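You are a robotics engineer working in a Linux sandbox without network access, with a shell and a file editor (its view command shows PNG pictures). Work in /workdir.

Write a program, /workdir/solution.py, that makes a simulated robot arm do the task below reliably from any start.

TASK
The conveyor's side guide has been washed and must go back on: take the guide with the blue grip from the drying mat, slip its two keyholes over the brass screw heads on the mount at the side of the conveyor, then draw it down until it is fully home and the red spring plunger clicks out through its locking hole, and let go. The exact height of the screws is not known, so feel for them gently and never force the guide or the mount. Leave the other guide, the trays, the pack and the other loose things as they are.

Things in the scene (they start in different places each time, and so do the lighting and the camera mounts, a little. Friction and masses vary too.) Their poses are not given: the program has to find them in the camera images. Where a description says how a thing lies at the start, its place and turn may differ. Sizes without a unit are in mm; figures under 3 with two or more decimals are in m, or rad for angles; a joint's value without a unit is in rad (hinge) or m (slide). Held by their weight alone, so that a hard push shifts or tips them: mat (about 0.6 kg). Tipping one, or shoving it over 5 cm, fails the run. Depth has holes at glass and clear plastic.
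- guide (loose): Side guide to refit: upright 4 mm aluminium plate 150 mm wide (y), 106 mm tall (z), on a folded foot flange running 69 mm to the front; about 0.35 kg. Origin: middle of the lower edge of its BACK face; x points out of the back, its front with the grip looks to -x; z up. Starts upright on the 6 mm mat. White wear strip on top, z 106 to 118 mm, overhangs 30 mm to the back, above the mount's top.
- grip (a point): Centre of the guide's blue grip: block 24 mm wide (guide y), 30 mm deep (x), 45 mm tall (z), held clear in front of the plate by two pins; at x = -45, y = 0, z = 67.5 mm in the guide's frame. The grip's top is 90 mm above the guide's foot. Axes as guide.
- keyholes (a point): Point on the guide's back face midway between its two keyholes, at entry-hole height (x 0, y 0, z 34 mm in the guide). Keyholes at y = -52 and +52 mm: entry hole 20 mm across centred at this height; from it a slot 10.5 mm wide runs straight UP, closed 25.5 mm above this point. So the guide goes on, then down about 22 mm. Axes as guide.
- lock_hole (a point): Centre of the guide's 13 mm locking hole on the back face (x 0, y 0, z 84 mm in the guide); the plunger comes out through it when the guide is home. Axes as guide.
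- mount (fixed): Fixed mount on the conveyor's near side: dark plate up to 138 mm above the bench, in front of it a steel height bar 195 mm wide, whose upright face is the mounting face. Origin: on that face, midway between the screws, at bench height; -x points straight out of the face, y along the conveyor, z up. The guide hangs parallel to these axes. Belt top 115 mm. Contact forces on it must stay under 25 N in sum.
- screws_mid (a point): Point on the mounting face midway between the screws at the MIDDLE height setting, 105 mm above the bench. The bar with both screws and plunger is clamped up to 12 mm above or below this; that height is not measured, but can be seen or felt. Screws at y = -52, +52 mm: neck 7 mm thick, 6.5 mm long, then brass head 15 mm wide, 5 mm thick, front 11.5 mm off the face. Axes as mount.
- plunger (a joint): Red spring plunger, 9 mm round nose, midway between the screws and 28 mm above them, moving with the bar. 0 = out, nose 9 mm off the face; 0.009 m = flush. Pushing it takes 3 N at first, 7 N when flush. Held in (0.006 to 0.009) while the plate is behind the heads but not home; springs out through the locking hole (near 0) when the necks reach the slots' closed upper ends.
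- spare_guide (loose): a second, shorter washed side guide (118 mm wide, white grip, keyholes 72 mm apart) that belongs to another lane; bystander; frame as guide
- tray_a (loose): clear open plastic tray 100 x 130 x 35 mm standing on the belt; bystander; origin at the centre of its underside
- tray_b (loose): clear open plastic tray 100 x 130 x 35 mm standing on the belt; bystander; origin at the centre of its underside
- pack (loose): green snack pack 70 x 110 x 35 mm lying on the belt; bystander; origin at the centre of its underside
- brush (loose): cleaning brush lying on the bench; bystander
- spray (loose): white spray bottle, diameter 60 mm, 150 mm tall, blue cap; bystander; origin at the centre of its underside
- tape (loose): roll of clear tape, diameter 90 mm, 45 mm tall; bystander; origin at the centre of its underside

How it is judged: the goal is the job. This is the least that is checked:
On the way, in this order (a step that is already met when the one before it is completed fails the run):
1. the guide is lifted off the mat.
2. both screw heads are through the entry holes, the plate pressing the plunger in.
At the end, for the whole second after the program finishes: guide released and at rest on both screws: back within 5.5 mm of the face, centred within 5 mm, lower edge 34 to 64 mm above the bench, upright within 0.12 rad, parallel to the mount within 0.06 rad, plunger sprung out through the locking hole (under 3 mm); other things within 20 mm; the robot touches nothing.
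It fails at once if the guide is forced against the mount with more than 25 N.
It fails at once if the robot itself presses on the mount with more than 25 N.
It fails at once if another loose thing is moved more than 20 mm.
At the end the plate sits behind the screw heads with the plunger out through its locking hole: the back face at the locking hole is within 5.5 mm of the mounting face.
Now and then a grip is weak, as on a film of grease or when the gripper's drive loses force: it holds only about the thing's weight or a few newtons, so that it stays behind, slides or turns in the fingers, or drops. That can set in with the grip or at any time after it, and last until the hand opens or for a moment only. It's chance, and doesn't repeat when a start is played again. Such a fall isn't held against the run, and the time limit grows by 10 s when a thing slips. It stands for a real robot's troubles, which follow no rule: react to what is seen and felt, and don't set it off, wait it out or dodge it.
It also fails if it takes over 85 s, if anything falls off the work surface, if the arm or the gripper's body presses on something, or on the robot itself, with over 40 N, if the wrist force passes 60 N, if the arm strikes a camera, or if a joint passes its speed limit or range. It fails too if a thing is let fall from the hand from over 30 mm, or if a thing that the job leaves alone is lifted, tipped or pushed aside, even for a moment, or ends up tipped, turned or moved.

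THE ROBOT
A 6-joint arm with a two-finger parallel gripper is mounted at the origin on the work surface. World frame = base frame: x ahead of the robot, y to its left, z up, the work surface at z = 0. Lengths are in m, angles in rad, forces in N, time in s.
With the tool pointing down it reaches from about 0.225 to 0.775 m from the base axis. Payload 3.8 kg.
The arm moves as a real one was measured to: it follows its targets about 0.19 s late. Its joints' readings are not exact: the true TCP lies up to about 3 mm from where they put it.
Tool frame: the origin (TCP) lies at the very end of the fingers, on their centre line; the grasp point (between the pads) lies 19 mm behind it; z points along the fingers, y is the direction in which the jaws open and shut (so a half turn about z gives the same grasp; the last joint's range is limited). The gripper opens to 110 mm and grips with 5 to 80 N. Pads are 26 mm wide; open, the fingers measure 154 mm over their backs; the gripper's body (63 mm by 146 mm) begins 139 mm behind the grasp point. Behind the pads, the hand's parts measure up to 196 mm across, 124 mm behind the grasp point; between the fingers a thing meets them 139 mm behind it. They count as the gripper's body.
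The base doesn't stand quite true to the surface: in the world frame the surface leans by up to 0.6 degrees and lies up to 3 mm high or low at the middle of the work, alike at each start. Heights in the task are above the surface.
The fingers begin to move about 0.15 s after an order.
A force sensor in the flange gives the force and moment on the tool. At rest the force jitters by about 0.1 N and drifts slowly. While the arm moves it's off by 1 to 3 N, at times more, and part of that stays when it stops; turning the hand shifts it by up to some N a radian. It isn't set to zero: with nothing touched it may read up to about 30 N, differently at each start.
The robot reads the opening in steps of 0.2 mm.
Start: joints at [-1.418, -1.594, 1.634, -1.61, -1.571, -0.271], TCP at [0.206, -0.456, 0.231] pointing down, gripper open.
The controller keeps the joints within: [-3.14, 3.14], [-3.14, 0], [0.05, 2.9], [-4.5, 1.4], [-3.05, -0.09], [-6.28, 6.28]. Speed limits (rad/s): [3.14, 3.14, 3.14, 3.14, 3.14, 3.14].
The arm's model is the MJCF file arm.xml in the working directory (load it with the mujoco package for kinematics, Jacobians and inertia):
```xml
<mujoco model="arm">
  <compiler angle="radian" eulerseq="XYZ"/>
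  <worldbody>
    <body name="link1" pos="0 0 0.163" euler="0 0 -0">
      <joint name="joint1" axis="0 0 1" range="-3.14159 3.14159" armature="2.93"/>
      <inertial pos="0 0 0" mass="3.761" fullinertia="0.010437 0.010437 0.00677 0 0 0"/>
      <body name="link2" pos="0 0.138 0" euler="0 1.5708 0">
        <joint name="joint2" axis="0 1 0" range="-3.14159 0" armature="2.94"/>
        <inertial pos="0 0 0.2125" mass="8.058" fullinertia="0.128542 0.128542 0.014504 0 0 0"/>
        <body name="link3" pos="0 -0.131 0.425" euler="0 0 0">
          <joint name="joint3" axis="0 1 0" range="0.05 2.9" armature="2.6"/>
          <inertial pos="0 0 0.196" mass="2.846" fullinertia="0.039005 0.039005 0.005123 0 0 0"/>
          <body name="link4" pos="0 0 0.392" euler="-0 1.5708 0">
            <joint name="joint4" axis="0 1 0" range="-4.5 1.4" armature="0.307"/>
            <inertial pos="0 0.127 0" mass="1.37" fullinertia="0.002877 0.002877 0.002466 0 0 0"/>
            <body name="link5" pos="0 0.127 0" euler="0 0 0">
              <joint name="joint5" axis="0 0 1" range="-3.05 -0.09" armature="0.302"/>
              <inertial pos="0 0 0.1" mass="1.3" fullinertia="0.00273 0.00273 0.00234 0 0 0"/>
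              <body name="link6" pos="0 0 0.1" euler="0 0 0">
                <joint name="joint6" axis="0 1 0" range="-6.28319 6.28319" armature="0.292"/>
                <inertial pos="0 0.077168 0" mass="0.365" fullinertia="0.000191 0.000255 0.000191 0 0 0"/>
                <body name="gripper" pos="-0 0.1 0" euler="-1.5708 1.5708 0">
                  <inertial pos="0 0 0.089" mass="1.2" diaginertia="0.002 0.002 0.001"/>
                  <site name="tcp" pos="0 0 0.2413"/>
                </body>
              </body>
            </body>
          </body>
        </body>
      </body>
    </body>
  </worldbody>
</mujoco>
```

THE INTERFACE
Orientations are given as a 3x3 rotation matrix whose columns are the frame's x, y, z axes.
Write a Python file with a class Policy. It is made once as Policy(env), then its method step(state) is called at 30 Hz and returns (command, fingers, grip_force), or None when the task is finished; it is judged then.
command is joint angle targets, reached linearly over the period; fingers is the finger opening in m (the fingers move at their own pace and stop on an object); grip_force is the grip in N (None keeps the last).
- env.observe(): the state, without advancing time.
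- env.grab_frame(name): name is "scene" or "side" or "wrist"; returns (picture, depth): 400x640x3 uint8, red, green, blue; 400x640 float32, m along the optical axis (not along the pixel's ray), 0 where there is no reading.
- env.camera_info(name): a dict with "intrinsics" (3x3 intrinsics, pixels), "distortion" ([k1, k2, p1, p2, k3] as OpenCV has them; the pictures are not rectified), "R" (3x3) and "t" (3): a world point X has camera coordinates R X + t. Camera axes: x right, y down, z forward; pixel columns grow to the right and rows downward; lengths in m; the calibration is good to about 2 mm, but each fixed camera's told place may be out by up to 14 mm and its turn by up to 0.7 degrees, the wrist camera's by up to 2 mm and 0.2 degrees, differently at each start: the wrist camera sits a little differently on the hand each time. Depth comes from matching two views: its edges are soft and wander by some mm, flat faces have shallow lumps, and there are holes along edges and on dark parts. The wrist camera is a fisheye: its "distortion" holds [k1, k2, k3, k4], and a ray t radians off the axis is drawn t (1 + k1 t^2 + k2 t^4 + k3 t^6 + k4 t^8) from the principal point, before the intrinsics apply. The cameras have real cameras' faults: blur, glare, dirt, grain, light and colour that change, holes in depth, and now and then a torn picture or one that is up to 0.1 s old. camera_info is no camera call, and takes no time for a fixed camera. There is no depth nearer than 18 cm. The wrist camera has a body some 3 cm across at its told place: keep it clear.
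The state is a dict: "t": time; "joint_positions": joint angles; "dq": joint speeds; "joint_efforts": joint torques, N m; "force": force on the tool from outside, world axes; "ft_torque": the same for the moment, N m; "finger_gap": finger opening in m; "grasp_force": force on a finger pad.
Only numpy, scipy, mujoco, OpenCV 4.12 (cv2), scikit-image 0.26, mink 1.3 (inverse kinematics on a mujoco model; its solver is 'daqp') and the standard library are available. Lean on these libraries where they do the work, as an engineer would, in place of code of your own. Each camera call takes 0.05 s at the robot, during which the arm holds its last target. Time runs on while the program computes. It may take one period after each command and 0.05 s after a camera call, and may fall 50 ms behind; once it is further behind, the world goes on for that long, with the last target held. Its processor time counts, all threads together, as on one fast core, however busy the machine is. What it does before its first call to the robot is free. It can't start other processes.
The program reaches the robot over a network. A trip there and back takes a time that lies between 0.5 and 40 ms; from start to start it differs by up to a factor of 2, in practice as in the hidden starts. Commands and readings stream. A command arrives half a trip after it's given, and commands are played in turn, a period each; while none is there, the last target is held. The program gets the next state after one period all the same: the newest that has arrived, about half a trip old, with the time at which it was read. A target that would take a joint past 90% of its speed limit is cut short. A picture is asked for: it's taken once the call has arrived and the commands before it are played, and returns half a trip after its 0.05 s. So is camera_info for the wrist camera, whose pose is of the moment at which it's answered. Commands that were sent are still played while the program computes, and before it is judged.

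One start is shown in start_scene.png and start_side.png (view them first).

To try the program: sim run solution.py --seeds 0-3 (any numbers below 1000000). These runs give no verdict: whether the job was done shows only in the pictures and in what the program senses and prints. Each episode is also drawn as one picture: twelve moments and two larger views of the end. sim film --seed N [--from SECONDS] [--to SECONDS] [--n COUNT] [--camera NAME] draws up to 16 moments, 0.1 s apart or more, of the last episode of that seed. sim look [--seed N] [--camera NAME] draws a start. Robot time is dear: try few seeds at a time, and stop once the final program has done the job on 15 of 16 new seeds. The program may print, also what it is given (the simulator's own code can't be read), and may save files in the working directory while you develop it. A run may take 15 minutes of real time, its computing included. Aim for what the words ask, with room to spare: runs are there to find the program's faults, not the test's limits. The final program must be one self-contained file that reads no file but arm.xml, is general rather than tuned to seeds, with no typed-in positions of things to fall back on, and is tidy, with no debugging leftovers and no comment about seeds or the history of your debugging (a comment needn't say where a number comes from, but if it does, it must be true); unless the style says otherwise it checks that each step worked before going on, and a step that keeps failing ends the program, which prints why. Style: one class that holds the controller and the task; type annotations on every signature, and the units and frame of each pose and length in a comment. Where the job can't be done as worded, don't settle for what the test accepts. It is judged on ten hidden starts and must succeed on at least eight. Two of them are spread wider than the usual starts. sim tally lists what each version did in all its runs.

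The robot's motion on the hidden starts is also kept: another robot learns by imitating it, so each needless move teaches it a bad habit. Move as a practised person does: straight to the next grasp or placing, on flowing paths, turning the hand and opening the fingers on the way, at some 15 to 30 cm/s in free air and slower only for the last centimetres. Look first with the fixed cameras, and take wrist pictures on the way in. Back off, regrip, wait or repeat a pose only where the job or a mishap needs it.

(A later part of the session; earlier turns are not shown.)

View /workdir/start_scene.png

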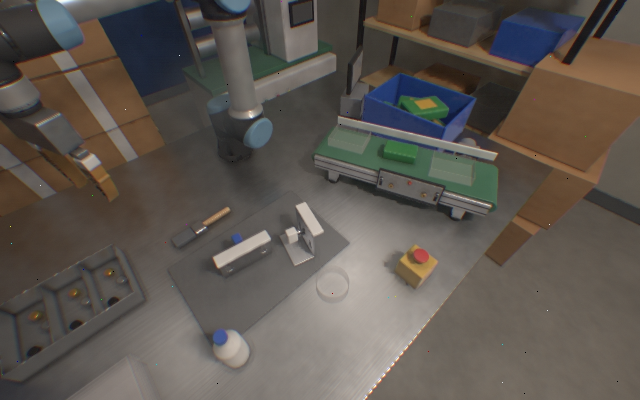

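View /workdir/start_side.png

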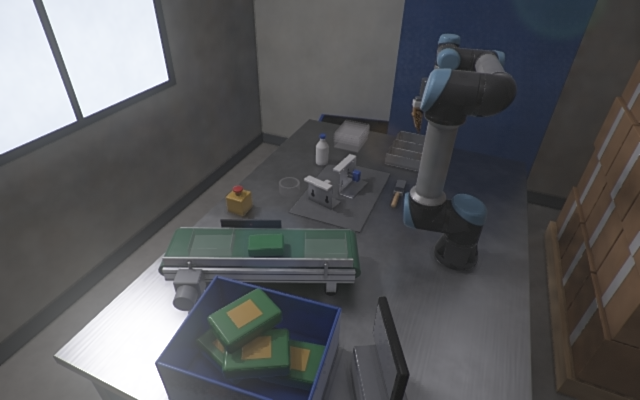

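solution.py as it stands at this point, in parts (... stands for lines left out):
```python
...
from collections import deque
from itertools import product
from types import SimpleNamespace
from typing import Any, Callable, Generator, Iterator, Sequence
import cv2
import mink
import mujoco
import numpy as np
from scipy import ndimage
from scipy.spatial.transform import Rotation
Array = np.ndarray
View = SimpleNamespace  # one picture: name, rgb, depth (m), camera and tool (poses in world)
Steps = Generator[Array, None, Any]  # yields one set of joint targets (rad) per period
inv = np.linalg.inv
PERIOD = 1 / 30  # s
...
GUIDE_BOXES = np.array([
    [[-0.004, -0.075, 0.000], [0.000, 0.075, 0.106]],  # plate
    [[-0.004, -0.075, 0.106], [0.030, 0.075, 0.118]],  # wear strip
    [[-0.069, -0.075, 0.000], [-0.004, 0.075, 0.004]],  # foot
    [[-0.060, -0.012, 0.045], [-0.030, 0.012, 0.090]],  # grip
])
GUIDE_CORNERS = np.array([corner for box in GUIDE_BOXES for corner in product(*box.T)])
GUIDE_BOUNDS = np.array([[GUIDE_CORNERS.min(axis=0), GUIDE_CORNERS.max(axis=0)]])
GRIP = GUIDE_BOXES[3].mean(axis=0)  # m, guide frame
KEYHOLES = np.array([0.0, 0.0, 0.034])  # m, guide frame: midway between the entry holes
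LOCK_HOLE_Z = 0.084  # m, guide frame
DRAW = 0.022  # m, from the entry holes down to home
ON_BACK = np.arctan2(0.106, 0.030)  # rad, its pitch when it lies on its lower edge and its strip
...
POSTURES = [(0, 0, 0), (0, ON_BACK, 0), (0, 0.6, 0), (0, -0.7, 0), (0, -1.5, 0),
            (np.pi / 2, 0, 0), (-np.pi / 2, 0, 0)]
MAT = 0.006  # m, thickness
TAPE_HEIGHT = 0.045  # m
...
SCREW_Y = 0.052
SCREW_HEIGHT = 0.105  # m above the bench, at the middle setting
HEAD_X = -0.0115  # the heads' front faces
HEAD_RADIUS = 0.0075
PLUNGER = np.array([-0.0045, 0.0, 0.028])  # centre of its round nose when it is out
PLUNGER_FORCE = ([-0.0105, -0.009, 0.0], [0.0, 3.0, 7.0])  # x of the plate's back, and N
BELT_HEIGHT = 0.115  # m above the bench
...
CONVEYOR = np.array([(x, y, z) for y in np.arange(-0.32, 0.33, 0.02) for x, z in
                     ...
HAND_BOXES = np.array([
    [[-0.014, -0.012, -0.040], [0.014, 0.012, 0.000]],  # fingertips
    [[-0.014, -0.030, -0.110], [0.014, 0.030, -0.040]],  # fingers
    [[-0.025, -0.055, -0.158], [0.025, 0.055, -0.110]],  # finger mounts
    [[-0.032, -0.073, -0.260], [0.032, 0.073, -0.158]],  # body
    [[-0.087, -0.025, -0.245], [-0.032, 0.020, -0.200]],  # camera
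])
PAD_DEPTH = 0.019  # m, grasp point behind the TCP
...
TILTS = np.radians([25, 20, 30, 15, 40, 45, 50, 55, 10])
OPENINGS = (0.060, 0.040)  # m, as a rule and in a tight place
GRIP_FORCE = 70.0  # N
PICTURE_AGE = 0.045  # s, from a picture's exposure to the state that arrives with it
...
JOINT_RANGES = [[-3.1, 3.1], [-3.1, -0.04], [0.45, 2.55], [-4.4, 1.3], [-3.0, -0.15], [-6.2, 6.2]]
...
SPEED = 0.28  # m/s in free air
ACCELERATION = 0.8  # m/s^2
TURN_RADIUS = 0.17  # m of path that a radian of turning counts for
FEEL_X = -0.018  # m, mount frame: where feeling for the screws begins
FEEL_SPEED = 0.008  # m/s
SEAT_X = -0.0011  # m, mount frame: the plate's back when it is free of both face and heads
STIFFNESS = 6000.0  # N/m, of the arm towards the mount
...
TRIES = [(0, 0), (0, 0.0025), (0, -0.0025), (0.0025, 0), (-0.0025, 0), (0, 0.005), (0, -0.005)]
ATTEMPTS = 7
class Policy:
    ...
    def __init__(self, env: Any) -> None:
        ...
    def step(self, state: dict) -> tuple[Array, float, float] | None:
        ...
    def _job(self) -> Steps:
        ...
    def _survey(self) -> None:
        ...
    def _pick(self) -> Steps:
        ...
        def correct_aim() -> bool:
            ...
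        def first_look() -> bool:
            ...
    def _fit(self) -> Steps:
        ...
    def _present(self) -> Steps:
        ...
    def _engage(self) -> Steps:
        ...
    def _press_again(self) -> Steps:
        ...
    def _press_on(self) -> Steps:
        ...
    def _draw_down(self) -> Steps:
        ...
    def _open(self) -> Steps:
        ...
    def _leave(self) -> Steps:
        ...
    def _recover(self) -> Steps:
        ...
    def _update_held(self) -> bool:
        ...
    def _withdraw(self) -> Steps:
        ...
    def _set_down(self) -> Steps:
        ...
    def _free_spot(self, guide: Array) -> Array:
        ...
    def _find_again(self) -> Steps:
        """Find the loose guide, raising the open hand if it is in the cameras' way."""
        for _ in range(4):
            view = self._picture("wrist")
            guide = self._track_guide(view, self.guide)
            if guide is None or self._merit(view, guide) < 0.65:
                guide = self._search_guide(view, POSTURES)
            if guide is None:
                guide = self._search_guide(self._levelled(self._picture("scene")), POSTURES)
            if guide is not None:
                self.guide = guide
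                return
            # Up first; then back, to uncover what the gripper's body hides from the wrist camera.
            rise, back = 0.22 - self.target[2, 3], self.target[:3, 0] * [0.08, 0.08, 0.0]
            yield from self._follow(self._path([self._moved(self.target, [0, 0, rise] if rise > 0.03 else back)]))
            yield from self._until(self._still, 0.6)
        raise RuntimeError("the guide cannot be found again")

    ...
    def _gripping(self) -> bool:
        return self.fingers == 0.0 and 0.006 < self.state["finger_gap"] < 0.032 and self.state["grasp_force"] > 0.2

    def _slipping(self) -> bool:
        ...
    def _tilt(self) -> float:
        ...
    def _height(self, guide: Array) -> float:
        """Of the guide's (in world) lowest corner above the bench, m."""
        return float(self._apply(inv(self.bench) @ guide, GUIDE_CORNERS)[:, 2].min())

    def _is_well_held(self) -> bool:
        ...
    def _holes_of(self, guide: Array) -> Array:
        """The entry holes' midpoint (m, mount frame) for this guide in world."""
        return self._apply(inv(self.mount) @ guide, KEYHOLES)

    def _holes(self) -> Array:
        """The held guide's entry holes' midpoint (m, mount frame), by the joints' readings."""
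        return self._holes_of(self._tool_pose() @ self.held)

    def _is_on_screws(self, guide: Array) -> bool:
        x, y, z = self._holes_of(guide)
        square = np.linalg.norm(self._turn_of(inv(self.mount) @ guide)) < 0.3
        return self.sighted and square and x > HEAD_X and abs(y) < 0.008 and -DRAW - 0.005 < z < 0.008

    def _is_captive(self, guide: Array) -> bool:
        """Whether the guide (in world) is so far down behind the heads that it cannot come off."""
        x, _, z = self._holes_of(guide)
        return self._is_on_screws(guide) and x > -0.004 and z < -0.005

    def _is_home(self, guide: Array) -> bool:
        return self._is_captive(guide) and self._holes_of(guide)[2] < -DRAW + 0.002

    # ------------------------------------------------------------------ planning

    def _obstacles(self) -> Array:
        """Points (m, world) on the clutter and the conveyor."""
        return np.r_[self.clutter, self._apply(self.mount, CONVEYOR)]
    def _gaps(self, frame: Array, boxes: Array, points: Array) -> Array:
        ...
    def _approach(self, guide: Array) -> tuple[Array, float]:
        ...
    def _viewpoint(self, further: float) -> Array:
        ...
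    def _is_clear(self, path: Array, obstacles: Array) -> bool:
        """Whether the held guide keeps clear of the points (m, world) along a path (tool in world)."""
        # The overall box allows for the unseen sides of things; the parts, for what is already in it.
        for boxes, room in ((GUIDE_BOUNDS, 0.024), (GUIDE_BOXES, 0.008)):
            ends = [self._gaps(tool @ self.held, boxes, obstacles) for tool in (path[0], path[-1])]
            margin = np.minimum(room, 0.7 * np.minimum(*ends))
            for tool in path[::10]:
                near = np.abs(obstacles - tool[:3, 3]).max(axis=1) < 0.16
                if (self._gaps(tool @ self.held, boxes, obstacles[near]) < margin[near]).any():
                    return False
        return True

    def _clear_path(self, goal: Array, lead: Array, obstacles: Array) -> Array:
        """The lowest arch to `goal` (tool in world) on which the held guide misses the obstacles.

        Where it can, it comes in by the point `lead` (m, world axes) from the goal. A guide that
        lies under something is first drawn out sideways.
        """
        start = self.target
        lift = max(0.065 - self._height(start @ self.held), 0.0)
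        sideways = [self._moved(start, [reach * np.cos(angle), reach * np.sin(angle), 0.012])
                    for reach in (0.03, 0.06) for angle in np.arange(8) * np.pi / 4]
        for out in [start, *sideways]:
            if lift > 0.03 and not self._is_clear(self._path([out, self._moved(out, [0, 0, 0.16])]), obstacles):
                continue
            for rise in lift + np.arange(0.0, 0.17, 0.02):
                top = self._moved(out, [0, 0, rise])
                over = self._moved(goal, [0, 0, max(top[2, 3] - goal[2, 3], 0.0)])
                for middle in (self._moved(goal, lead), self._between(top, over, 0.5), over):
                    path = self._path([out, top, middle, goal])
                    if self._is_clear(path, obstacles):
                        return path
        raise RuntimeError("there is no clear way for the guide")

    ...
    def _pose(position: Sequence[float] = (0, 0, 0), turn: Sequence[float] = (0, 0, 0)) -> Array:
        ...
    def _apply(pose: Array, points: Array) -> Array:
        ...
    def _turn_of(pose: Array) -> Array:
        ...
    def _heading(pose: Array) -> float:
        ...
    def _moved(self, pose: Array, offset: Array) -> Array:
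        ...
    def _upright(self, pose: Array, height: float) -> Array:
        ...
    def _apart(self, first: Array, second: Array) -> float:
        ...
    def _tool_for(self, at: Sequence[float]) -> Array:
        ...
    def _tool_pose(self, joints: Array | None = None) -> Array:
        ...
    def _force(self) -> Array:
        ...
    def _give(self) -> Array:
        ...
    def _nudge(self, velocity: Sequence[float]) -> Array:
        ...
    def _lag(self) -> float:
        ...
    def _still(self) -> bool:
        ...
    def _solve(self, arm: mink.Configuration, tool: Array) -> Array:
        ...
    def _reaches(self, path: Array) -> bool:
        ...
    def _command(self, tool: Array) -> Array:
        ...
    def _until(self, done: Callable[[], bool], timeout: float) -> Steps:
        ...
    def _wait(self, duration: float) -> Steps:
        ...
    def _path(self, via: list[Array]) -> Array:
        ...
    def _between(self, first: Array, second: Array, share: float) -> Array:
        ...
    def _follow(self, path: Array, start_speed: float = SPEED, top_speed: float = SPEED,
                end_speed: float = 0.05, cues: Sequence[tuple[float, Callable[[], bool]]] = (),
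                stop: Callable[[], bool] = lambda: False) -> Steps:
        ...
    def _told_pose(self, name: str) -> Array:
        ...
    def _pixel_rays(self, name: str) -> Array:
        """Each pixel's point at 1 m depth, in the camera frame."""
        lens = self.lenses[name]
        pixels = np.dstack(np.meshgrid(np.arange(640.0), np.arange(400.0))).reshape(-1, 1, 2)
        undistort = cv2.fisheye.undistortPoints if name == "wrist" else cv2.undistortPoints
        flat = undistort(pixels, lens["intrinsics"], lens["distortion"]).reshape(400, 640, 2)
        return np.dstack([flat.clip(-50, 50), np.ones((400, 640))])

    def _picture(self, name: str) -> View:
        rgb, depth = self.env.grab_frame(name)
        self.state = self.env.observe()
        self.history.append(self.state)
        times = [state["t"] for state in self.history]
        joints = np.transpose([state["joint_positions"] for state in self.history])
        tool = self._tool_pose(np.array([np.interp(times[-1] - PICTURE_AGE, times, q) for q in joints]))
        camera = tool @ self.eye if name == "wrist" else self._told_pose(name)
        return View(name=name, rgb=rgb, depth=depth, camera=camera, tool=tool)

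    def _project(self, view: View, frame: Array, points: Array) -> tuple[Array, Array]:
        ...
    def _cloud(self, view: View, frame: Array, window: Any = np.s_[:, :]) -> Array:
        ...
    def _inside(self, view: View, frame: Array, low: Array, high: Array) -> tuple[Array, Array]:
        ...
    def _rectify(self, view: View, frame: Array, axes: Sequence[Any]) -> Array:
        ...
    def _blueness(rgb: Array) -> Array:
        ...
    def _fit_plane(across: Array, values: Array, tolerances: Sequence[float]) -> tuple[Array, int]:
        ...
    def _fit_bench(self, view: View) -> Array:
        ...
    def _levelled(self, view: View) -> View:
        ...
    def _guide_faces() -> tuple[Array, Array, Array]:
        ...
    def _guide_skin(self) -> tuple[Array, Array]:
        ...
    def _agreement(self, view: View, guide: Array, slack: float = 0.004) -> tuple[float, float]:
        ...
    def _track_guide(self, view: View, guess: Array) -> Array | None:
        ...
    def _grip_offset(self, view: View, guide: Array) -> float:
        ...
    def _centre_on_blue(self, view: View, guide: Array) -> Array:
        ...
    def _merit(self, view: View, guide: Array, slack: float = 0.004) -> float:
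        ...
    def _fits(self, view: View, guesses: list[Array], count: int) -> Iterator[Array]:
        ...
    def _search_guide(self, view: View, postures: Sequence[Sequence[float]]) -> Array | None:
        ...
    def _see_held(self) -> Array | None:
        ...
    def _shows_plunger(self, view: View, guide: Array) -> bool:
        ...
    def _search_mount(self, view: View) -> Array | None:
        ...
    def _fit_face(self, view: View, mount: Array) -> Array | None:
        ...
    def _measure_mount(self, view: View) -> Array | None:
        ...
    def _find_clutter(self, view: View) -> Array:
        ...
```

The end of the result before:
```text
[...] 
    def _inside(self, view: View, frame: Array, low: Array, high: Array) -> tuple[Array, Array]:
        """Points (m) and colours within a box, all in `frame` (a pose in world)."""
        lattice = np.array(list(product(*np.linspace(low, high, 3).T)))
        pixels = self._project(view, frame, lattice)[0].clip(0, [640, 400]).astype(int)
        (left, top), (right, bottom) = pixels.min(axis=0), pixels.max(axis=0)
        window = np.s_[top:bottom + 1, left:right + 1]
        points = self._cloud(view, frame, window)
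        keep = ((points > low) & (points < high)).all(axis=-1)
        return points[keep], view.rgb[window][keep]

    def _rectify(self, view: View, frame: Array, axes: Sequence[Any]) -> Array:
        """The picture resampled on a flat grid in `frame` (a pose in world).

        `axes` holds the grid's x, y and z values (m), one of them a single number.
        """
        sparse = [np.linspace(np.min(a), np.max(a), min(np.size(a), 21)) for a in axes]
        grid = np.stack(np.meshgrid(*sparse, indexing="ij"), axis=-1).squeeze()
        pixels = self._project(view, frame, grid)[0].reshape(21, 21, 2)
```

```bash
cd /workdir; python - <<'E'
s=open('solution.py').read()
def rep(a,b):
    global s
    assert s.count(a)==1,a; s=s.replace(a,b)
rep('''        return self.fingers == 0.0 and 0.006 < self.state["finger_gap"] < 0.032 and self.state["grasp_force"] > 0.2
''','''        pressed = any(state["grasp_force"] > 0.2 for state in list(self.history)[-3:])
        return pressed and self.fingers == 0.0 and 0.006 < self.state["finger_gap"] < 0.032
''')
rep('''            rise, back = 0.22 - self.target[2, 3], self.target[:3, 0] * [0.08, 0.08, 0.0]
            yield from self._follow(self._path([self._moved(self.target, [0, 0, rise] if rise > 0.03 else back)]))
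''','''            rise = 0.22 - self.target[2, 3]
            offset = [0, 0, rise] if rise > 0.03 else self.target[:3, 0] * [0.08, 0.08, 0.0]
            yield from self._follow(self._path([self._moved(self.target, offset)]))
''')
rep('''            if lift > 0.03 and not self._is_clear(self._path([out, self._moved(out, [0, 0, 0.16])]), obstacles):
''','''            straight_up = self._path([out, self._moved(out, [0, 0, 0.16])])
            if lift > 0.03 and not self._is_clear(straight_up, obstacles):
''')
rep("and -DRAW - 0.005 < z < 0.008","and -DRAW - 0.006 < z < 0.008")
rep("[2] < -DRAW + 0.002","[2] < -DRAW + 0.003")
rep("        # The overall box allows for the unseen sides of things; the parts, for what is already in it.\n","        # The overall box allows for things' unseen sides; the parts guard what starts inside that box.\n")
rep('''"""Of the guide's (in world) lowest corner above the bench, m."""''','''"""The height (m) above the bench of the guide's (in world) lowest corner."""''')
rep('''    def _is_on_screws(self, guide: Array) -> bool:
''','''    def _is_on_screws(self, guide: Array) -> bool:
        """Whether the heads reach into the keyholes of the guide (in world)."""
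''')
rep('''    def _is_home(self, guide: Array) -> bool:
''','''    def _is_home(self, guide: Array) -> bool:
        """Whether the guide (in world) is down at the slots' ends."""
''')
rep('''    def _picture(self, name: str) -> View:
''','''    def _picture(self, name: str) -> View:
        """A picture, with the camera's and the tool's poses in world at its exposure."""
''')
open('solution.py','w').write(s)
E
awk 'length>110{print FILENAME":"NR": "length}' solution.py; sed -n '808,$p' solution.py; sim run solution.py --seeds 100-107
```

```text
        u, v = (ndimage.zoom(pixels[..., k], zoom, np.float32, 1, "nearest") for k in (0, 1))
        return cv2.remap(view.rgb, u, v, cv2.INTER_CUBIC).astype(np.float32)

    @staticmethod
    def _blueness(rgb: Array) -> Array:
        red, green, blue = np.moveaxis(rgb.astype(np.float32), -1, 0)
        return (blue - np.maximum(red, green)) / (red + green + blue + 30)

    @staticmethod
    def _fit_plane(across: Array, values: Array, tolerances: Sequence[float]) -> tuple[Array, int]:
        """Slopes and offset (m) of values over `across`, shedding outliers; and the inlier count."""
        design = np.c_[across, np.ones(len(values))]
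        fit = np.r_[np.zeros(design.shape[1] - 1), np.median(values)]
        for tolerance in tolerances:
            keep = np.abs(design @ fit - values) < tolerance
            fit = np.linalg.lstsq(design[keep], values[keep], rcond=None)[0]
        return fit, int(keep.sum())

    def _fit_bench(self, view: View) -> Array:
        """Bench in world, as this picture has it."""
        points = self._cloud(view, np.eye(4), np.s_[::3, ::3]).reshape(-1, 3)
        points = points[(np.abs(points[:, 2]) < 0.04) & (np.hypot(*points[:, :2].T) < 0.9)]
        if len(points) < 500:
            return self.bench
        fit, _ = self._fit_plane(points[:, :2], points[:, 2], (0.012, 0.006, 0.004, 0.003, 0.002, 0.002))
        return self._pose([0, 0, fit[2]], [fit[1], -fit[0], 0])

    def _levelled(self, view: View) -> View:
        """A fixed camera's picture, its pose corrected so that the bench lies where it should."""
        view.camera = self._moved(self.bench @ inv(self._fit_bench(view)) @ view.camera, self.scene_error)
        return view

    # ------------------------------------------------------------------ seeing the guide

    @staticmethod
    def _guide_faces() -> tuple[Array, Array, Array]:
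        """Low corners, high corners (m) and normals of the parts' faces, in the guide frame."""
        faces = []
        for box, axis, side in product(GUIDE_BOXES, range(3), (0, 1)):
            flat = box.copy()
            flat[:, axis] = box[side, axis]
            faces.append([*flat, np.eye(3)[axis] * (2 * side - 1)])
        return tuple(np.transpose(faces, (1, 0, 2)))

    def _guide_skin(self) -> tuple[Array, Array]:
        """Points (m) spread over the guide's broad faces, and their normals, in the guide frame."""
        points, normals = [], []
        for low, high, normal in zip(*self.faces):
            if np.sort(high - low)[1] > 0.02:
                counts = np.maximum(np.round((high - low) / 0.009), 1)
                shares = np.array(list(product(*[(np.arange(n) + 0.5) / n for n in counts])))
                points += list(low + shares * (high - low))
                normals += [normal] * len(shares)
        return np.array(points), np.array(normals)

    def _agreement(self, view: View, guide: Array, slack: float = 0.004) -> tuple[float, float]:
        """Shares of the guide's (in world) near side that depth confirms and sees through, to `slack` m."""
        sight = self._apply(inv(guide), view.camera[:3, 3]) - self.skin
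        facing = (sight * self.skin_normals).sum(axis=1) / np.linalg.norm(sight, axis=1)
        # A point is hidden if its line of sight runs through one of the parts.
        cuts = (GUIDE_BOXES[:, :, None] - self.skin) / (sight + 1e-12)
        enters, leaves = cuts.min(axis=1).max(axis=2), cuts.max(axis=1).min(axis=2)
        near = (facing > 0.15) & ~((enters < leaves) & (leaves > 0.001)).any(axis=0)
        # Points near the bench would be confirmed by the bench itself.
        near &= self._apply(inv(self.bench) @ guide, self.skin)[:, 2] > MAT + 2 * slack
        if near.sum() < 10:
            return 0.0, 1.0
        pixels, depth = self._project(view, guide, self.skin[near])
        u, v = np.round(pixels).clip(0, [639, 399]).astype(int).T
        seen = view.depth[v, u]
        if np.mean(seen > 0) < 0.25:
            return 0.0, 1.0
        beyond = ((seen - depth) * facing[near])[seen > 0]
        return float(np.mean(np.abs(beyond) < slack)), float(np.mean(beyond > 2 * slack))

    def _track_guide(self, view: View, guess: Array) -> Array | None:
        """Guide in world, fitted to the depth picture from a guess; None if it does not fit."""
        points, _ = self._inside(view, guess, GUIDE_BOUNDS[0, 0] - 0.02, GUIDE_BOUNDS[0, 1] + 0.02)
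        points = self._apply(guess, points[::max(len(points) // 1500, 1)])
        x, y, z = self._apply(inv(view.tool), points).T
        on_fingers = (np.abs(x) < 0.017) & (z < 0.004) & (np.abs(y) > self.state["finger_gap"] / 2 - 0.003)
        points = points[~(on_fingers & (np.abs(y) < 0.09))]
        above_bench = self._apply(inv(self.bench), points)[:, 2] > MAT + 0.008
        points = points[above_bench]
        if len(points) < 150:
            return None
        guide = guess
        for reach in (0.025, 0.02, 0.014, 0.01, 0.007, 0.005, 0.004, 0.003, 0.003):
            eye = self._apply(inv(guide), view.camera[:3, 3])
            shown = ((eye - self.faces[0]) * self.faces[2]).sum(axis=1) > 0.0
            lows, highs, normals = (part[shown] for part in self.faces)
            local = self._apply(inv(guide), points)
            gaps = local[:, None] - np.clip(local[:, None], lows, highs)
            nearest = np.einsum("ijk,ijk->ij", gaps, gaps).argmin(axis=1)
            gap, normal = gaps[np.arange(len(local)), nearest], normals[nearest]
            distance = np.linalg.norm(gap, axis=1)
            # A point beyond a face's edge pulls the edge towards it.
            outside = distance > np.abs((gap * normal).sum(axis=1)) + 0.001
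            normal[outside] = gap[outside] / distance[outside, None]
            weight = np.maximum(1 - (distance / reach) ** 2, 0)[:, None]
            rows = weight * np.c_[normal, np.cross(local - GRIP, normal) / 0.05]
            misfit = weight[:, 0] * (gap * normal).sum(axis=1)
            change = np.linalg.solve(rows.T @ rows + 2 * np.eye(6), rows.T @ misfit)
            guide = guide @ self._pose(GRIP + change[:3], change[3:] / 0.05) @ self._pose(-GRIP)
        guide = guide @ self._pose([0, self._grip_offset(view, guide), 0])
        confirmed, seen_through = self._agreement(view, guide)
        return guide if confirmed > 0.45 and seen_through < 0.25 else None

    def _grip_offset(self, view: View, guide: Array) -> float:
        """How far (m, guide y) the grip's blue top lies from where `guide` (in world) puts it."""
        eye = self._apply(inv(guide), view.camera[:3, 3]) - GRIP
        if eye[2] < 8 * abs(eye[1]):
            return 0.0
        ys = np.linspace(-0.025, 0.025, 201)
        top = self._rectify(view, guide, [np.linspace(-0.043, -0.034, 21), ys, GUIDE_BOXES[3, 1, 2]])
        profile = (top[..., 2] - top[..., 0]).mean(axis=0)
        blue = ys[profile > (profile.max() + np.percentile(profile, 25)) / 2]
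        return float(blue.mean()) if blue.size and 0.019 < np.ptp(blue) < 0.028 else 0.0

    def _centre_on_blue(self, view: View, guide: Array) -> Array:
        """The guide in world, shifted so that its grip is on the blue points seen near it."""
        points, colours = self._inside(view, guide, GRIP - 0.05, GRIP + 0.05)
        blue = points[self._blueness(colours) > 0.1]
        if len(blue) < 30:
            return guide
        eye = self._apply(inv(guide), view.camera[:3, 3]) - GRIP
        surface = GRIP + np.ptp(GUIDE_BOXES[3], axis=0) / 2 * eye / np.linalg.norm(eye)
        return guide @ self._pose(np.median(blue, axis=0) - surface)

    def _merit(self, view: View, guide: Array, slack: float = 0.004) -> float:
        """How well the guide (in world) explains the depth picture to `slack` m; at most 1."""
        confirmed, seen_through = self._agreement(view, guide, slack)
        return confirmed - seen_through

    def _fits(self, view: View, guesses: list[Array], count: int) -> Iterator[Array]:
        """Poses of the guide in world, fitted from up to `count` of the guesses, likeliest first."""
        merits = np.array([self._merit(view, guess, 0.012) for guess in guesses])
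        fits = (self._track_guide(view, guesses[k]) for k in np.argsort(-merits)[:count] if merits[k] > 0.15)
        return (fit for fit in fits if fit is not None)

    def _search_guide(self, view: View, postures: Sequence[Sequence[float]]) -> Array | None:
        """Guide in world, on the bench: tries each posture at every heading about each blue patch."""
        cloud = self._cloud(view, self.bench)
        blueness = self._blueness(cv2.GaussianBlur(view.rgb, (0, 0), 0.8))
        blue = blueness > 0.065 + np.median(blueness[np.abs(cloud[..., 2]) < 0.02])
        labels, _ = ndimage.label(blue & (cloud[..., 2] > 0) & (cloud[..., 2] < 0.13))
        centres = []
        for label in np.flatnonzero(np.bincount(labels.ravel()) >= 10)[1:]:
            patch = cloud[labels == label]
            centre = np.median(patch, axis=0)
            if np.median(np.linalg.norm(patch - centre, axis=1)) < 0.025 and np.hypot(*centre[:2]) < 0.85:
                centres.append(centre)
        best, best_merit = None, 0.45
        for posture, centre in product(postures, sorted(centres, key=lambda c: np.hypot(*c[:2]))):
            lying = self._pose(turn=posture) @ self._pose(-GRIP)
            rest = MAT - self._apply(lying, GUIDE_CORNERS)[:, 2].min()
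            if not -0.015 < centre[2] - rest < 0.04:
                continue
            guesses = [self.bench @ self._pose([*centre[:2], rest], [0, 0, yaw]) @ lying
                       for yaw in np.radians(np.arange(0, 360, 15))]
            for fit in self._fits(view, guesses, 16):
                on_patch = np.linalg.norm(self._apply(inv(self.bench) @ fit, GRIP) - centre) < 0.035
                merit = self._merit(view, fit)
                if on_patch and -0.01 < self._height(fit) < 0.03 and merit > best_merit:
                    best, best_merit = fit, merit
                if best_merit > 0.6:
                    return best
        return best

    def _see_held(self) -> Array | None:
        """Guide in world, however it has swung or slid in the fingers; None if it is not in them."""
        for _ in range(3):
            if not self._gripping():
                break
            view = self._picture("wrist")
            guide = self._track_guide(view, view.tool @ self.held)
            if guide is None or self._apart(guide, view.tool @ self.held) > 0.01:
                swung = [view.tool @ self.held @ self._pose(GRIP, [0, pitch, 0]) @ self._pose(-GRIP)
                         for pitch in np.arange(-0.6, 1.5, 0.15)]
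                fits = self._fits(view, [self._centre_on_blue(view, guess) for guess in swung], 4)
                guide = max(fits, key=lambda fit: self._merit(view, fit), default=None)
            if guide is not None:
                return self._tool_pose() @ inv(view.tool) @ guide
        return None

    def _shows_plunger(self, view: View, guide: Array) -> bool:
        """Whether the guide's (in world) locking hole is redder than the plate around it."""
        span = np.linspace(-0.015, 0.015, 31)
        plate = self._rectify(view, guide, [GUIDE_BOXES[0, 0, 0], span, LOCK_HOLE_Z + span])
        redness = cv2.GaussianBlur((plate[..., 0] - plate[..., 1]) / (plate.sum(axis=2) + 30), (0, 0), 1.0)
        return redness[9:22, 7:24].max() - np.median(redness) > 0.025

    # ------------------------------------------------------------------ seeing the mount

    def _search_mount(self, view: View) -> Array | None:
        """Mount in world, roughly: the 0.2 m long wall that stands just above the belt's edge."""
        points = self._cloud(view, self.bench).reshape(-1, 3)
        points = points[np.hypot(*points[:, :2].T) < 1.0]
        belt = points[np.abs(points[:, 2] - BELT_HEIGHT) < 0.005, :2]
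        wall = points[np.abs(points[:, 2] - BELT_HEIGHT - 0.017) < 0.007, :2]
        cells = ((wall + 1.0) / 0.005).astype(int)
        grid = np.zeros((401, 401), bool)
        grid[tuple(cells.T)] = True
        labels = ndimage.label(grid, np.ones((3, 3)))[0][tuple(cells.T)]
        best, mount = 0, None
        for label in np.flatnonzero(np.bincount(labels) > 60):
            part = wall[labels == label]
            centre = np.median(part, axis=0)
            inward = np.linalg.eigh(np.cov(part.T))[1][:, 0]
            inward *= np.sign(inward @ (centre - view.camera[:2, 3]))
            axes = np.array([inward, [-inward[1], inward[0]]])
            x, y = axes @ (part - centre).T
            ends = np.percentile(y[np.abs(x) < 0.008], [1, 99]) if (np.abs(x) < 0.008).any() else [0, 0]
            x, y = axes @ (belt - centre).T
            behind = np.sum((np.abs(x - 0.09) < 0.06) & (np.abs(y) < 0.2))
            if abs(np.ptp(ends) - 0.195) < 0.03 and behind > max(best, 300):
                best = behind
                mount = self.bench @ self._pose([*(centre + np.mean(ends) * axes[1]), SCREW_HEIGHT],
                                                [0, 0, np.arctan2(inward[1], inward[0])])
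        return None if mount is None else self._fit_face(view, mount)

    def _fit_face(self, view: View, mount: Array) -> Array | None:
        """Mount in world, moved and turned about its z onto the bar's face as depth shows it."""
        for depth, tolerances in ((0.03, (0.012, 0.006, 0.003)), (0.006, (0.003, 0.002, 0.0015))):
            points, _ = self._inside(view, mount, np.array([-depth, -0.085, -0.018]),
                                     np.array([depth, 0.085, 0.022]))
            if len(points) < 100:
                return None
            (slope, offset), _ = self._fit_plane(points[:, 1], points[:, 0], tolerances)
            mount = mount @ self._pose([offset, 0, 0], [0, 0, -np.arctan(slope)])
        return mount

    def _measure_mount(self, view: View) -> Array | None:
        """Mount in world, from the bar's face and the two brass heads; None if they do not show."""
        self.bench = self._fit_bench(view)
        height = (inv(self.bench) @ self.mount)[2, 3]
        mount = self._fit_face(view, self._upright(self.mount, height))
        if mount is None:
            return None
        cell = 0.0004  # m
        ys, zs = np.arange(-250, 251) * cell, np.arange(-90, 91) * cell
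        heads = self._rectify(view, mount, [HEAD_X, ys, zs])
        nose = self._rectify(view, mount, [PLUNGER[0], ys, zs + PLUNGER[2]])
        redness = cv2.GaussianBlur(nose[..., 0] - nose[..., 1], (0, 0), 0.003 / cell)
        # Only a head's lower rim stands against the bar; its upper side shows as the light falls.
        dy, dz = np.mgrid[-30:31, -30:31] * cell
        off_rim = (np.hypot(dy, dz) - HEAD_RADIUS) / 0.0012
        kernel = -off_rim * np.exp(-off_rim ** 2 / 2) * (dz < 0.002)
        kernel = (kernel - np.abs(kernel) * kernel.sum() / np.abs(kernel).sum()) * 2 / np.abs(kernel).sum()
        rim = cv2.filter2D(heads[..., 0] - heads[..., 2], -1, kernel)
        half = round(SCREW_Y / cell)
        loose = ndimage.maximum_filter(rim, 5)
        score = loose[:-2 * half] + loose[2 * half:] + 0.5 * redness[half:-half]
        row, column = np.unravel_index(score.argmax(), score.shape)
        centres, contrast = [], []
        for middle in (row, row + 2 * half):
            corner = np.maximum([middle - 8, column - 8], 0)
            patch = rim[corner[0]:middle + 9, corner[1]:column + 9]
            peak = corner + ndimage.center_of_mass(np.maximum(patch - 0.85 * patch.max(), 1e-9))
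            centres.append([ys[0], zs[0]] + peak * cell)
            contrast.append(patch.max())
        span, middle = centres[1] - centres[0], np.mean(centres, axis=0)
        if min(contrast) < 6 or np.linalg.norm(span - [2 * SCREW_Y, 0]) > 0.003:
            return None
        return mount @ self._pose([0, *middle])

    def _find_clutter(self, view: View) -> Array:
        """Points (m, world) on whatever stands before the mount, the guide itself left out."""
        cloud = self._cloud(view, self.bench)
        smooth = ndimage.morphological_gradient(view.depth, 3) < 0.025
        solid = cloud[smooth & (cloud[..., 2] > 0.02) & (cloud[..., 2] < 0.185)]
        # Broad holes in depth may be clear plastic, as tall as the roll of tape.
        holes = ndimage.binary_opening(view.depth == 0, np.ones((3, 3)))
        camera = inv(self.bench) @ view.camera
        rays = self.rays[view.name][holes] @ camera[:3, :3].T
        clear = camera[:3, 3] + rays * (TAPE_HEIGHT - camera[2, 3]) / rays[:, 2:]
        solid, clear = self._apply(self.bench, solid), self._apply(self.bench, clear)
        points = np.r_[solid[self._gaps(self.guide, GUIDE_BOXES, solid) > 0.014],
                       clear[self._gaps(self.guide, GUIDE_BOUNDS, clear) > 0.08]]
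        points = points[(self._apply(inv(self.mount), points)[:, 0] < -0.04)
                        & (np.linalg.norm(points - self.guide[:3, 3], axis=1) < 0.6)]
        _, first, counts = np.unique(np.round(points / 0.01), axis=0, return_index=True, return_counts=True)
        return points[first[counts >= 3]]
seed 100: ran (15.52 s, 0.36 s of it while the program computed)
  peaks (forces smoothed over 0.04 s; joint_speed as a share of its limit): {'wrist_N': 11.12, 'joint_speed': 0.5}
  printed:
    Done: plunger out; locking hole 3.5 mm off the face and 0.3 mm off centre, lower edge 53 mm above the bench.
seed 101: ran (16.35 s, 0.29 s of it while the program computed)
  peaks (forces smoothed over 0.04 s; joint_speed as a share of its limit): {'wrist_N': 10.56, 'joint_speed': 0.33}
  printed:
    Done: plunger out; locking hole 3.8 mm off the face and 0.5 mm off centre, lower edge 60 mm above the bench.
seed 102: ran (16.41 s, 0.42 s of it while the program computed)
  peaks (forces smoothed over 0.04 s; joint_speed as a share of its limit): {'wrist_N': 10.83, 'joint_speed': 0.39}
  printed:
    Done: plunger out; locking hole 3.5 mm off the face and -0.2 mm off centre, lower edge 60 mm above the bench.
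seed 103: ran (16.85 s, 0.43 s of it while the program computed)
  peaks (forces smoothed over 0.04 s; joint_speed as a share of its limit): {'wrist_N': 10.22, 'joint_speed': 0.45}
  printed:
    The guide shifted in the fingers but holds; going on.
    Done: plunger out; locking hole 3.5 mm off the face and 0.2 mm off centre, lower edge 54 mm above the bench.
seed 104: ran (16.42 s, 0.31 s of it while the program computed)
  peaks (forces smoothed over 0.04 s; joint_speed as a share of its limit): {'wrist_N': 9.9, 'joint_speed': 0.3}
  printed:
    Done: plunger out; locking hole 3.2 mm off the face and 0.1 mm off centre, lower edge 52 mm above the bench.
seed 105: ran (20.05 s, 0.52 s of it while the program computed)
  peaks (forces smoothed over 0.04 s; joint_speed as a share of its limit): {'wrist_N': 11.14, 'joint_speed': 0.45}
  printed:
    The grip is poor; setting the guide down to grip it afresh.
    The guide is at rest and found again.
    Done: plunger out; locking hole 3.8 mm off the face and 0.2 mm off centre, lower edge 51 mm above the bench.
seed 106: ran (16.15 s, 0.42 s of it while the program computed)
  peaks (forces smoothed over 0.04 s; joint_speed as a share of its limit): {'wrist_N': 10.77, 'joint_speed': 0.5}
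  printed:
    Done: plunger out; locking hole 4.2 mm off the face and 0.1 mm off centre, lower edge 45 mm above the bench.
seed 107: ran (16.48 s, 0.33 s of it while the program computed)
  peaks (forces smoothed over 0.04 s; joint_speed as a share of its limit): {'wrist_N': 10.61, 'joint_speed': 0.22}
  printed:
    Done: plunger out; locking hole 3.3 mm off the face and 0.6 mm off centre, lower edge 40 mm above the bench.
seed 100 drawn, picture: /workdir/pics/film_60_100.png
seed 101 drawn, picture: /workdir/pics/film_60_101.png
seed 102 drawn, picture: /workdir/pics/film_60_102.png
seed 103 drawn, picture: /workdir/pics/film_60_103.png
seed 104 drawn, picture: /workdir/pics/film_60_104.png
seed 105 drawn, picture: /workdir/pics/film_60_105.png
seed 106 drawn, picture: /workdir/pics/film_60_106.png
seed 107 drawn, picture: /workdir/pics/film_60_107.png
8 run
```

```bash
cd /workdir; sim film --seed 105 --from 3.4 --to 11 --n 16 --camera scene
```

View /workdir/pics/film_60_105.png

View /workdir/pics/film_60_107.png

```text
picture: /workdir/pics/part_2_105.png
```

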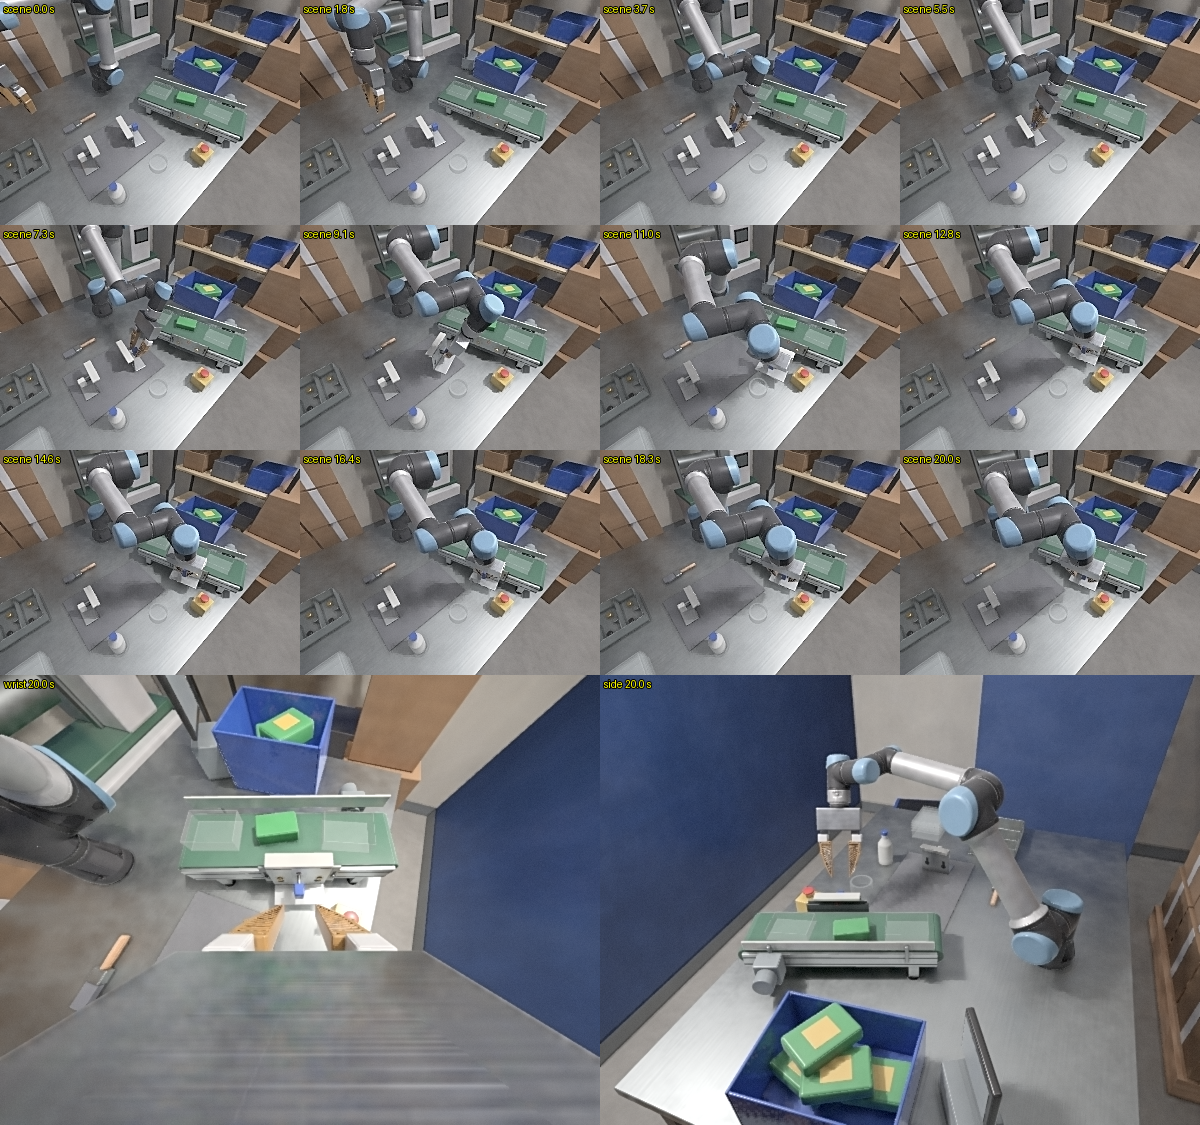

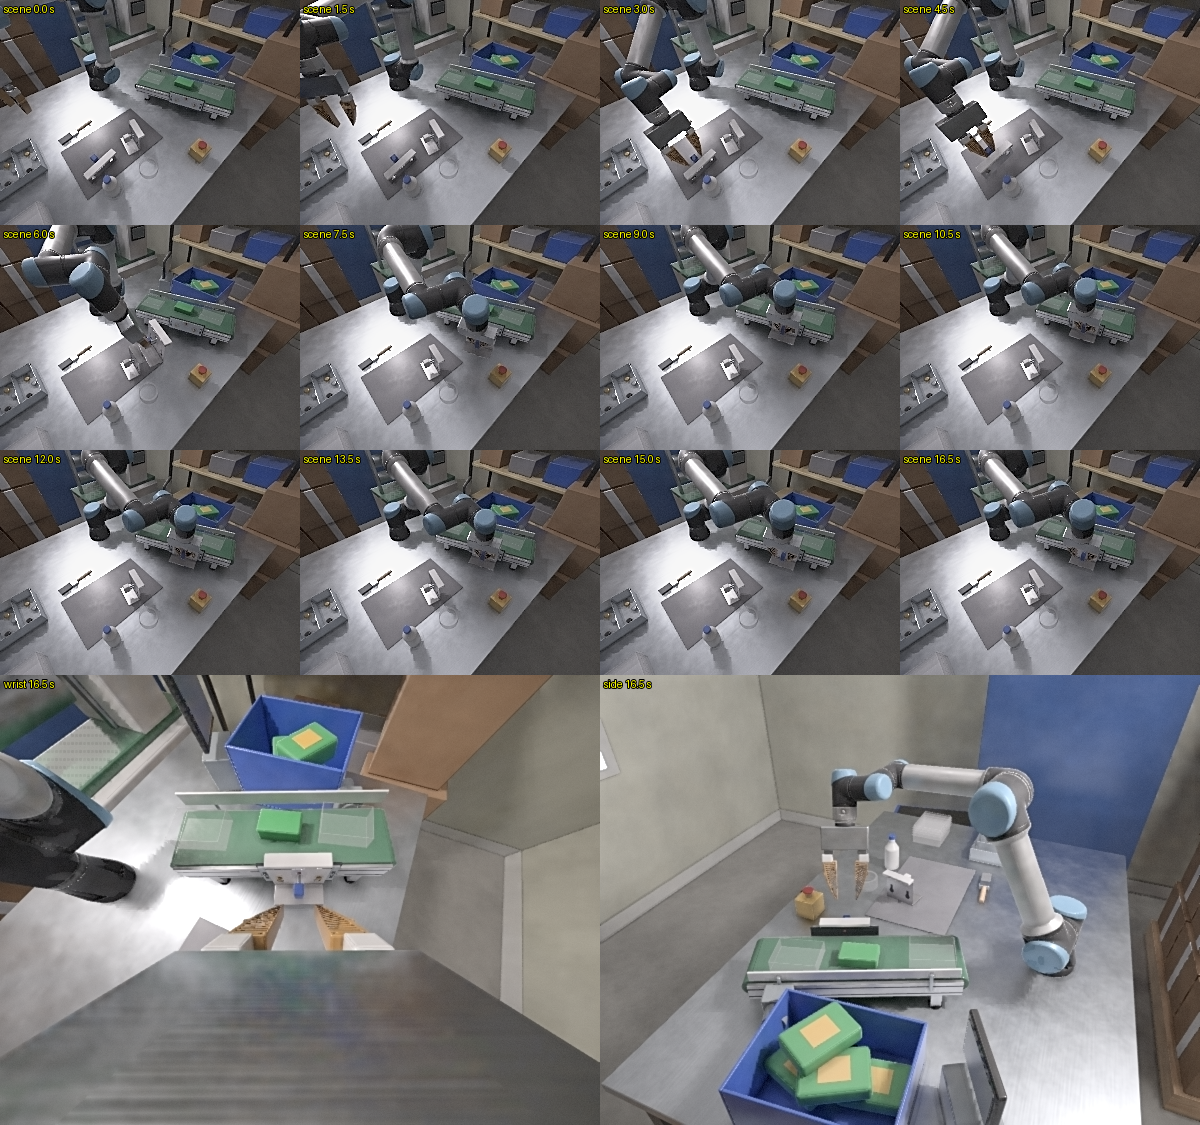

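```bash
cd /workdir; python - <<'E'
s=open('solution.py').read()
def rep(a,b):
    global s
    assert s.count(a)==1,a; s=s.replace(a,b)
rep('''tolerances: Sequence[float]) -> tuple[Array, int]:
        """Slopes and offset (m) of values over `across`, shedding outliers; and the inlier count."""''','''tolerances: Sequence[float]) -> Array:
        """Slopes and offset (m) of values (m) over `across` (m), shedding outliers step by step."""''')
rep("return fit, int(keep.sum())","return fit")
rep("fit, _ = self._fit_plane","fit = self._fit_plane")
rep("(slope, offset), _ = self._fit_plane","slope, offset = self._fit_plane")
rep('''    def _blueness(rgb: Array) -> Array:
''','''    def _blueness(rgb: Array) -> Array:
        """How far blue exceeds the other two colours, as a share of the brightness."""
''')
open('solution.py','w').write(s)
E
sim run solution.py --seeds 200-207 | grep -v drawn; sim run solution.py --seeds 208-215 | grep -v drawn
```

```text
seed 200: ran (15.82 s, 0.26 s of it while the program computed)
  peaks (forces smoothed over 0.04 s; joint_speed as a share of its limit): {'wrist_N': 11.02, 'joint_speed': 0.51}
  printed:
    Done: plunger out; locking hole 3.7 mm off the face and 0.2 mm off centre, lower edge 38 mm above the bench.
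seed 201: ran (15.48 s, 0.29 s of it while the program computed)
  peaks (forces smoothed over 0.04 s; joint_speed as a share of its limit): {'wrist_N': 9.71, 'joint_speed': 0.46}
  printed:
    Done: plunger out; locking hole 4.0 mm off the face and -0.3 mm off centre, lower edge 58 mm above the bench.
seed 202: ran (15.37 s, 0.22 s of it while the program computed)
  peaks (forces smoothed over 0.04 s; joint_speed as a share of its limit): {'wrist_N': 10.01, 'joint_speed': 0.48}
  printed:
    Done: plunger out; locking hole 3.5 mm off the face and 0.4 mm off centre, lower edge 42 mm above the bench.
seed 203: ran (2.95 s, 0.15 s of it while the program computed)
  peaks (forces smoothed over 0.04 s; joint_speed as a share of its limit): {'wrist_N': 0.04, 'joint_speed': 0.0}
  printed:
    Stopped: the fixed cameras do not show both the guide and the mount.
seed 204: ran (15.58 s, 0.36 s of it while the program computed)
  peaks (forces smoothed over 0.04 s; joint_speed as a share of its limit): {'wrist_N': 10.41, 'joint_speed': 0.23}
  printed:
    Done: plunger out; locking hole 3.5 mm off the face and -0.7 mm off centre, lower edge 61 mm above the bench.
seed 205: ran (16.02 s, 0.28 s of it while the program computed)
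  peaks (forces smoothed over 0.04 s; joint_speed as a share of its limit): {'wrist_N': 11.13, 'joint_speed': 0.4}
  printed:
    Done: plunger out; locking hole 3.8 mm off the face and 0.0 mm off centre, lower edge 46 mm above the bench.
seed 206: ran (16.69 s, 0.27 s of it while the program computed)
  peaks (forces smoothed over 0.04 s; joint_speed as a share of its limit): {'wrist_N': 10.04, 'joint_speed': 0.37}
  printed:
    Done: plunger out; locking hole 3.4 mm off the face and 0.4 mm off centre, lower edge 52 mm above the bench.
seed 207: ran (17.07 s, 0.31 s of it while the program computed)
  peaks (forces smoothed over 0.04 s; joint_speed as a share of its limit): {'wrist_N': 10.66, 'joint_speed': 0.43}
  printed:
    Done: plunger out; locking hole 3.5 mm off the face and 0.0 mm off centre, lower edge 53 mm above the bench.
8 run
seed 208: ran (15.48 s, 0.26 s of it while the program computed)
  peaks (forces smoothed over 0.04 s; joint_speed as a share of its limit): {'wrist_N': 10.99, 'joint_speed': 0.53}
  printed:
    Done: plunger out; locking hole 3.3 mm off the face and 0.2 mm off centre, lower edge 43 mm above the bench.
seed 209: ran (17.43 s, 0.33 s of it while the program computed)
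  peaks (forces smoothed over 0.04 s; joint_speed as a share of its limit): {'wrist_N': 10.63, 'joint_speed': 0.28}
  printed:
    The guide shifted in the fingers but holds; going on.
    Done: plunger out; locking hole 3.4 mm off the face and -0.1 mm off centre, lower edge 39 mm above the bench.
seed 210: ran (16.62 s, 0.39 s of it while the program computed)
  peaks (forces smoothed over 0.04 s; joint_speed as a share of its limit): {'wrist_N': 10.61, 'joint_speed': 0.38}
  printed:
    Done: plunger out; locking hole 3.4 mm off the face and 0.2 mm off centre, lower edge 56 mm above the bench.
seed 211: ran (15.17 s, 0.25 s of it while the program computed)
  peaks (forces smoothed over 0.04 s; joint_speed as a share of its limit): {'wrist_N': 10.17, 'joint_speed': 0.3}
  printed:
    Done: plunger out; locking hole 3.7 mm off the face and -0.2 mm off centre, lower edge 39 mm above the bench.
seed 212: ran (16.34 s, 0.38 s of it while the program computed)
  peaks (forces smoothed over 0.04 s; joint_speed as a share of its limit): {'wrist_N': 10.13, 'joint_speed': 0.53}
  printed:
    Done: plunger out; locking hole 3.7 mm off the face and 0.1 mm off centre, lower edge 43 mm above the bench.
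seed 213: ran (16.33 s, 0.11 s of it while the program computed)
  peaks (forces smoothed over 0.04 s; joint_speed as a share of its limit): {'wrist_N': 10.1, 'joint_speed': 0.23}
  printed:
    Done: plunger out; locking hole 3.6 mm off the face and 0.5 mm off centre, lower edge 43 mm above the bench.
seed 214: ran (16.5 s, 0.34 s of it while the program computed)
  peaks (forces smoothed over 0.04 s; joint_speed as a share of its limit): {'wrist_N': 10.93, 'joint_speed': 0.35}
  printed:
    Done: plunger out; locking hole 4.0 mm off the face and -0.1 mm off centre, lower edge 48 mm above the bench.
seed 215: ran (22.54 s, 0.24 s of it while the program computed)
  peaks (forces smoothed over 0.04 s; joint_speed as a share of its limit): {'wrist_N': 12.1, 'joint_speed': 0.53}
  printed:
    The heads stop the plate; feeling beside that place.
    The heads stop the plate; feeling beside that place.
    The heads stop the plate; feeling beside that place.
    The heads stop the plate; feeling beside that place.
    The heads stop the plate; feeling beside that place.
    The heads stop the plate; feeling beside that place.
    The heads stop the plate; feeling beside that place.
    Stopped: the entry holes do not go over the screw heads.
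8 run
```

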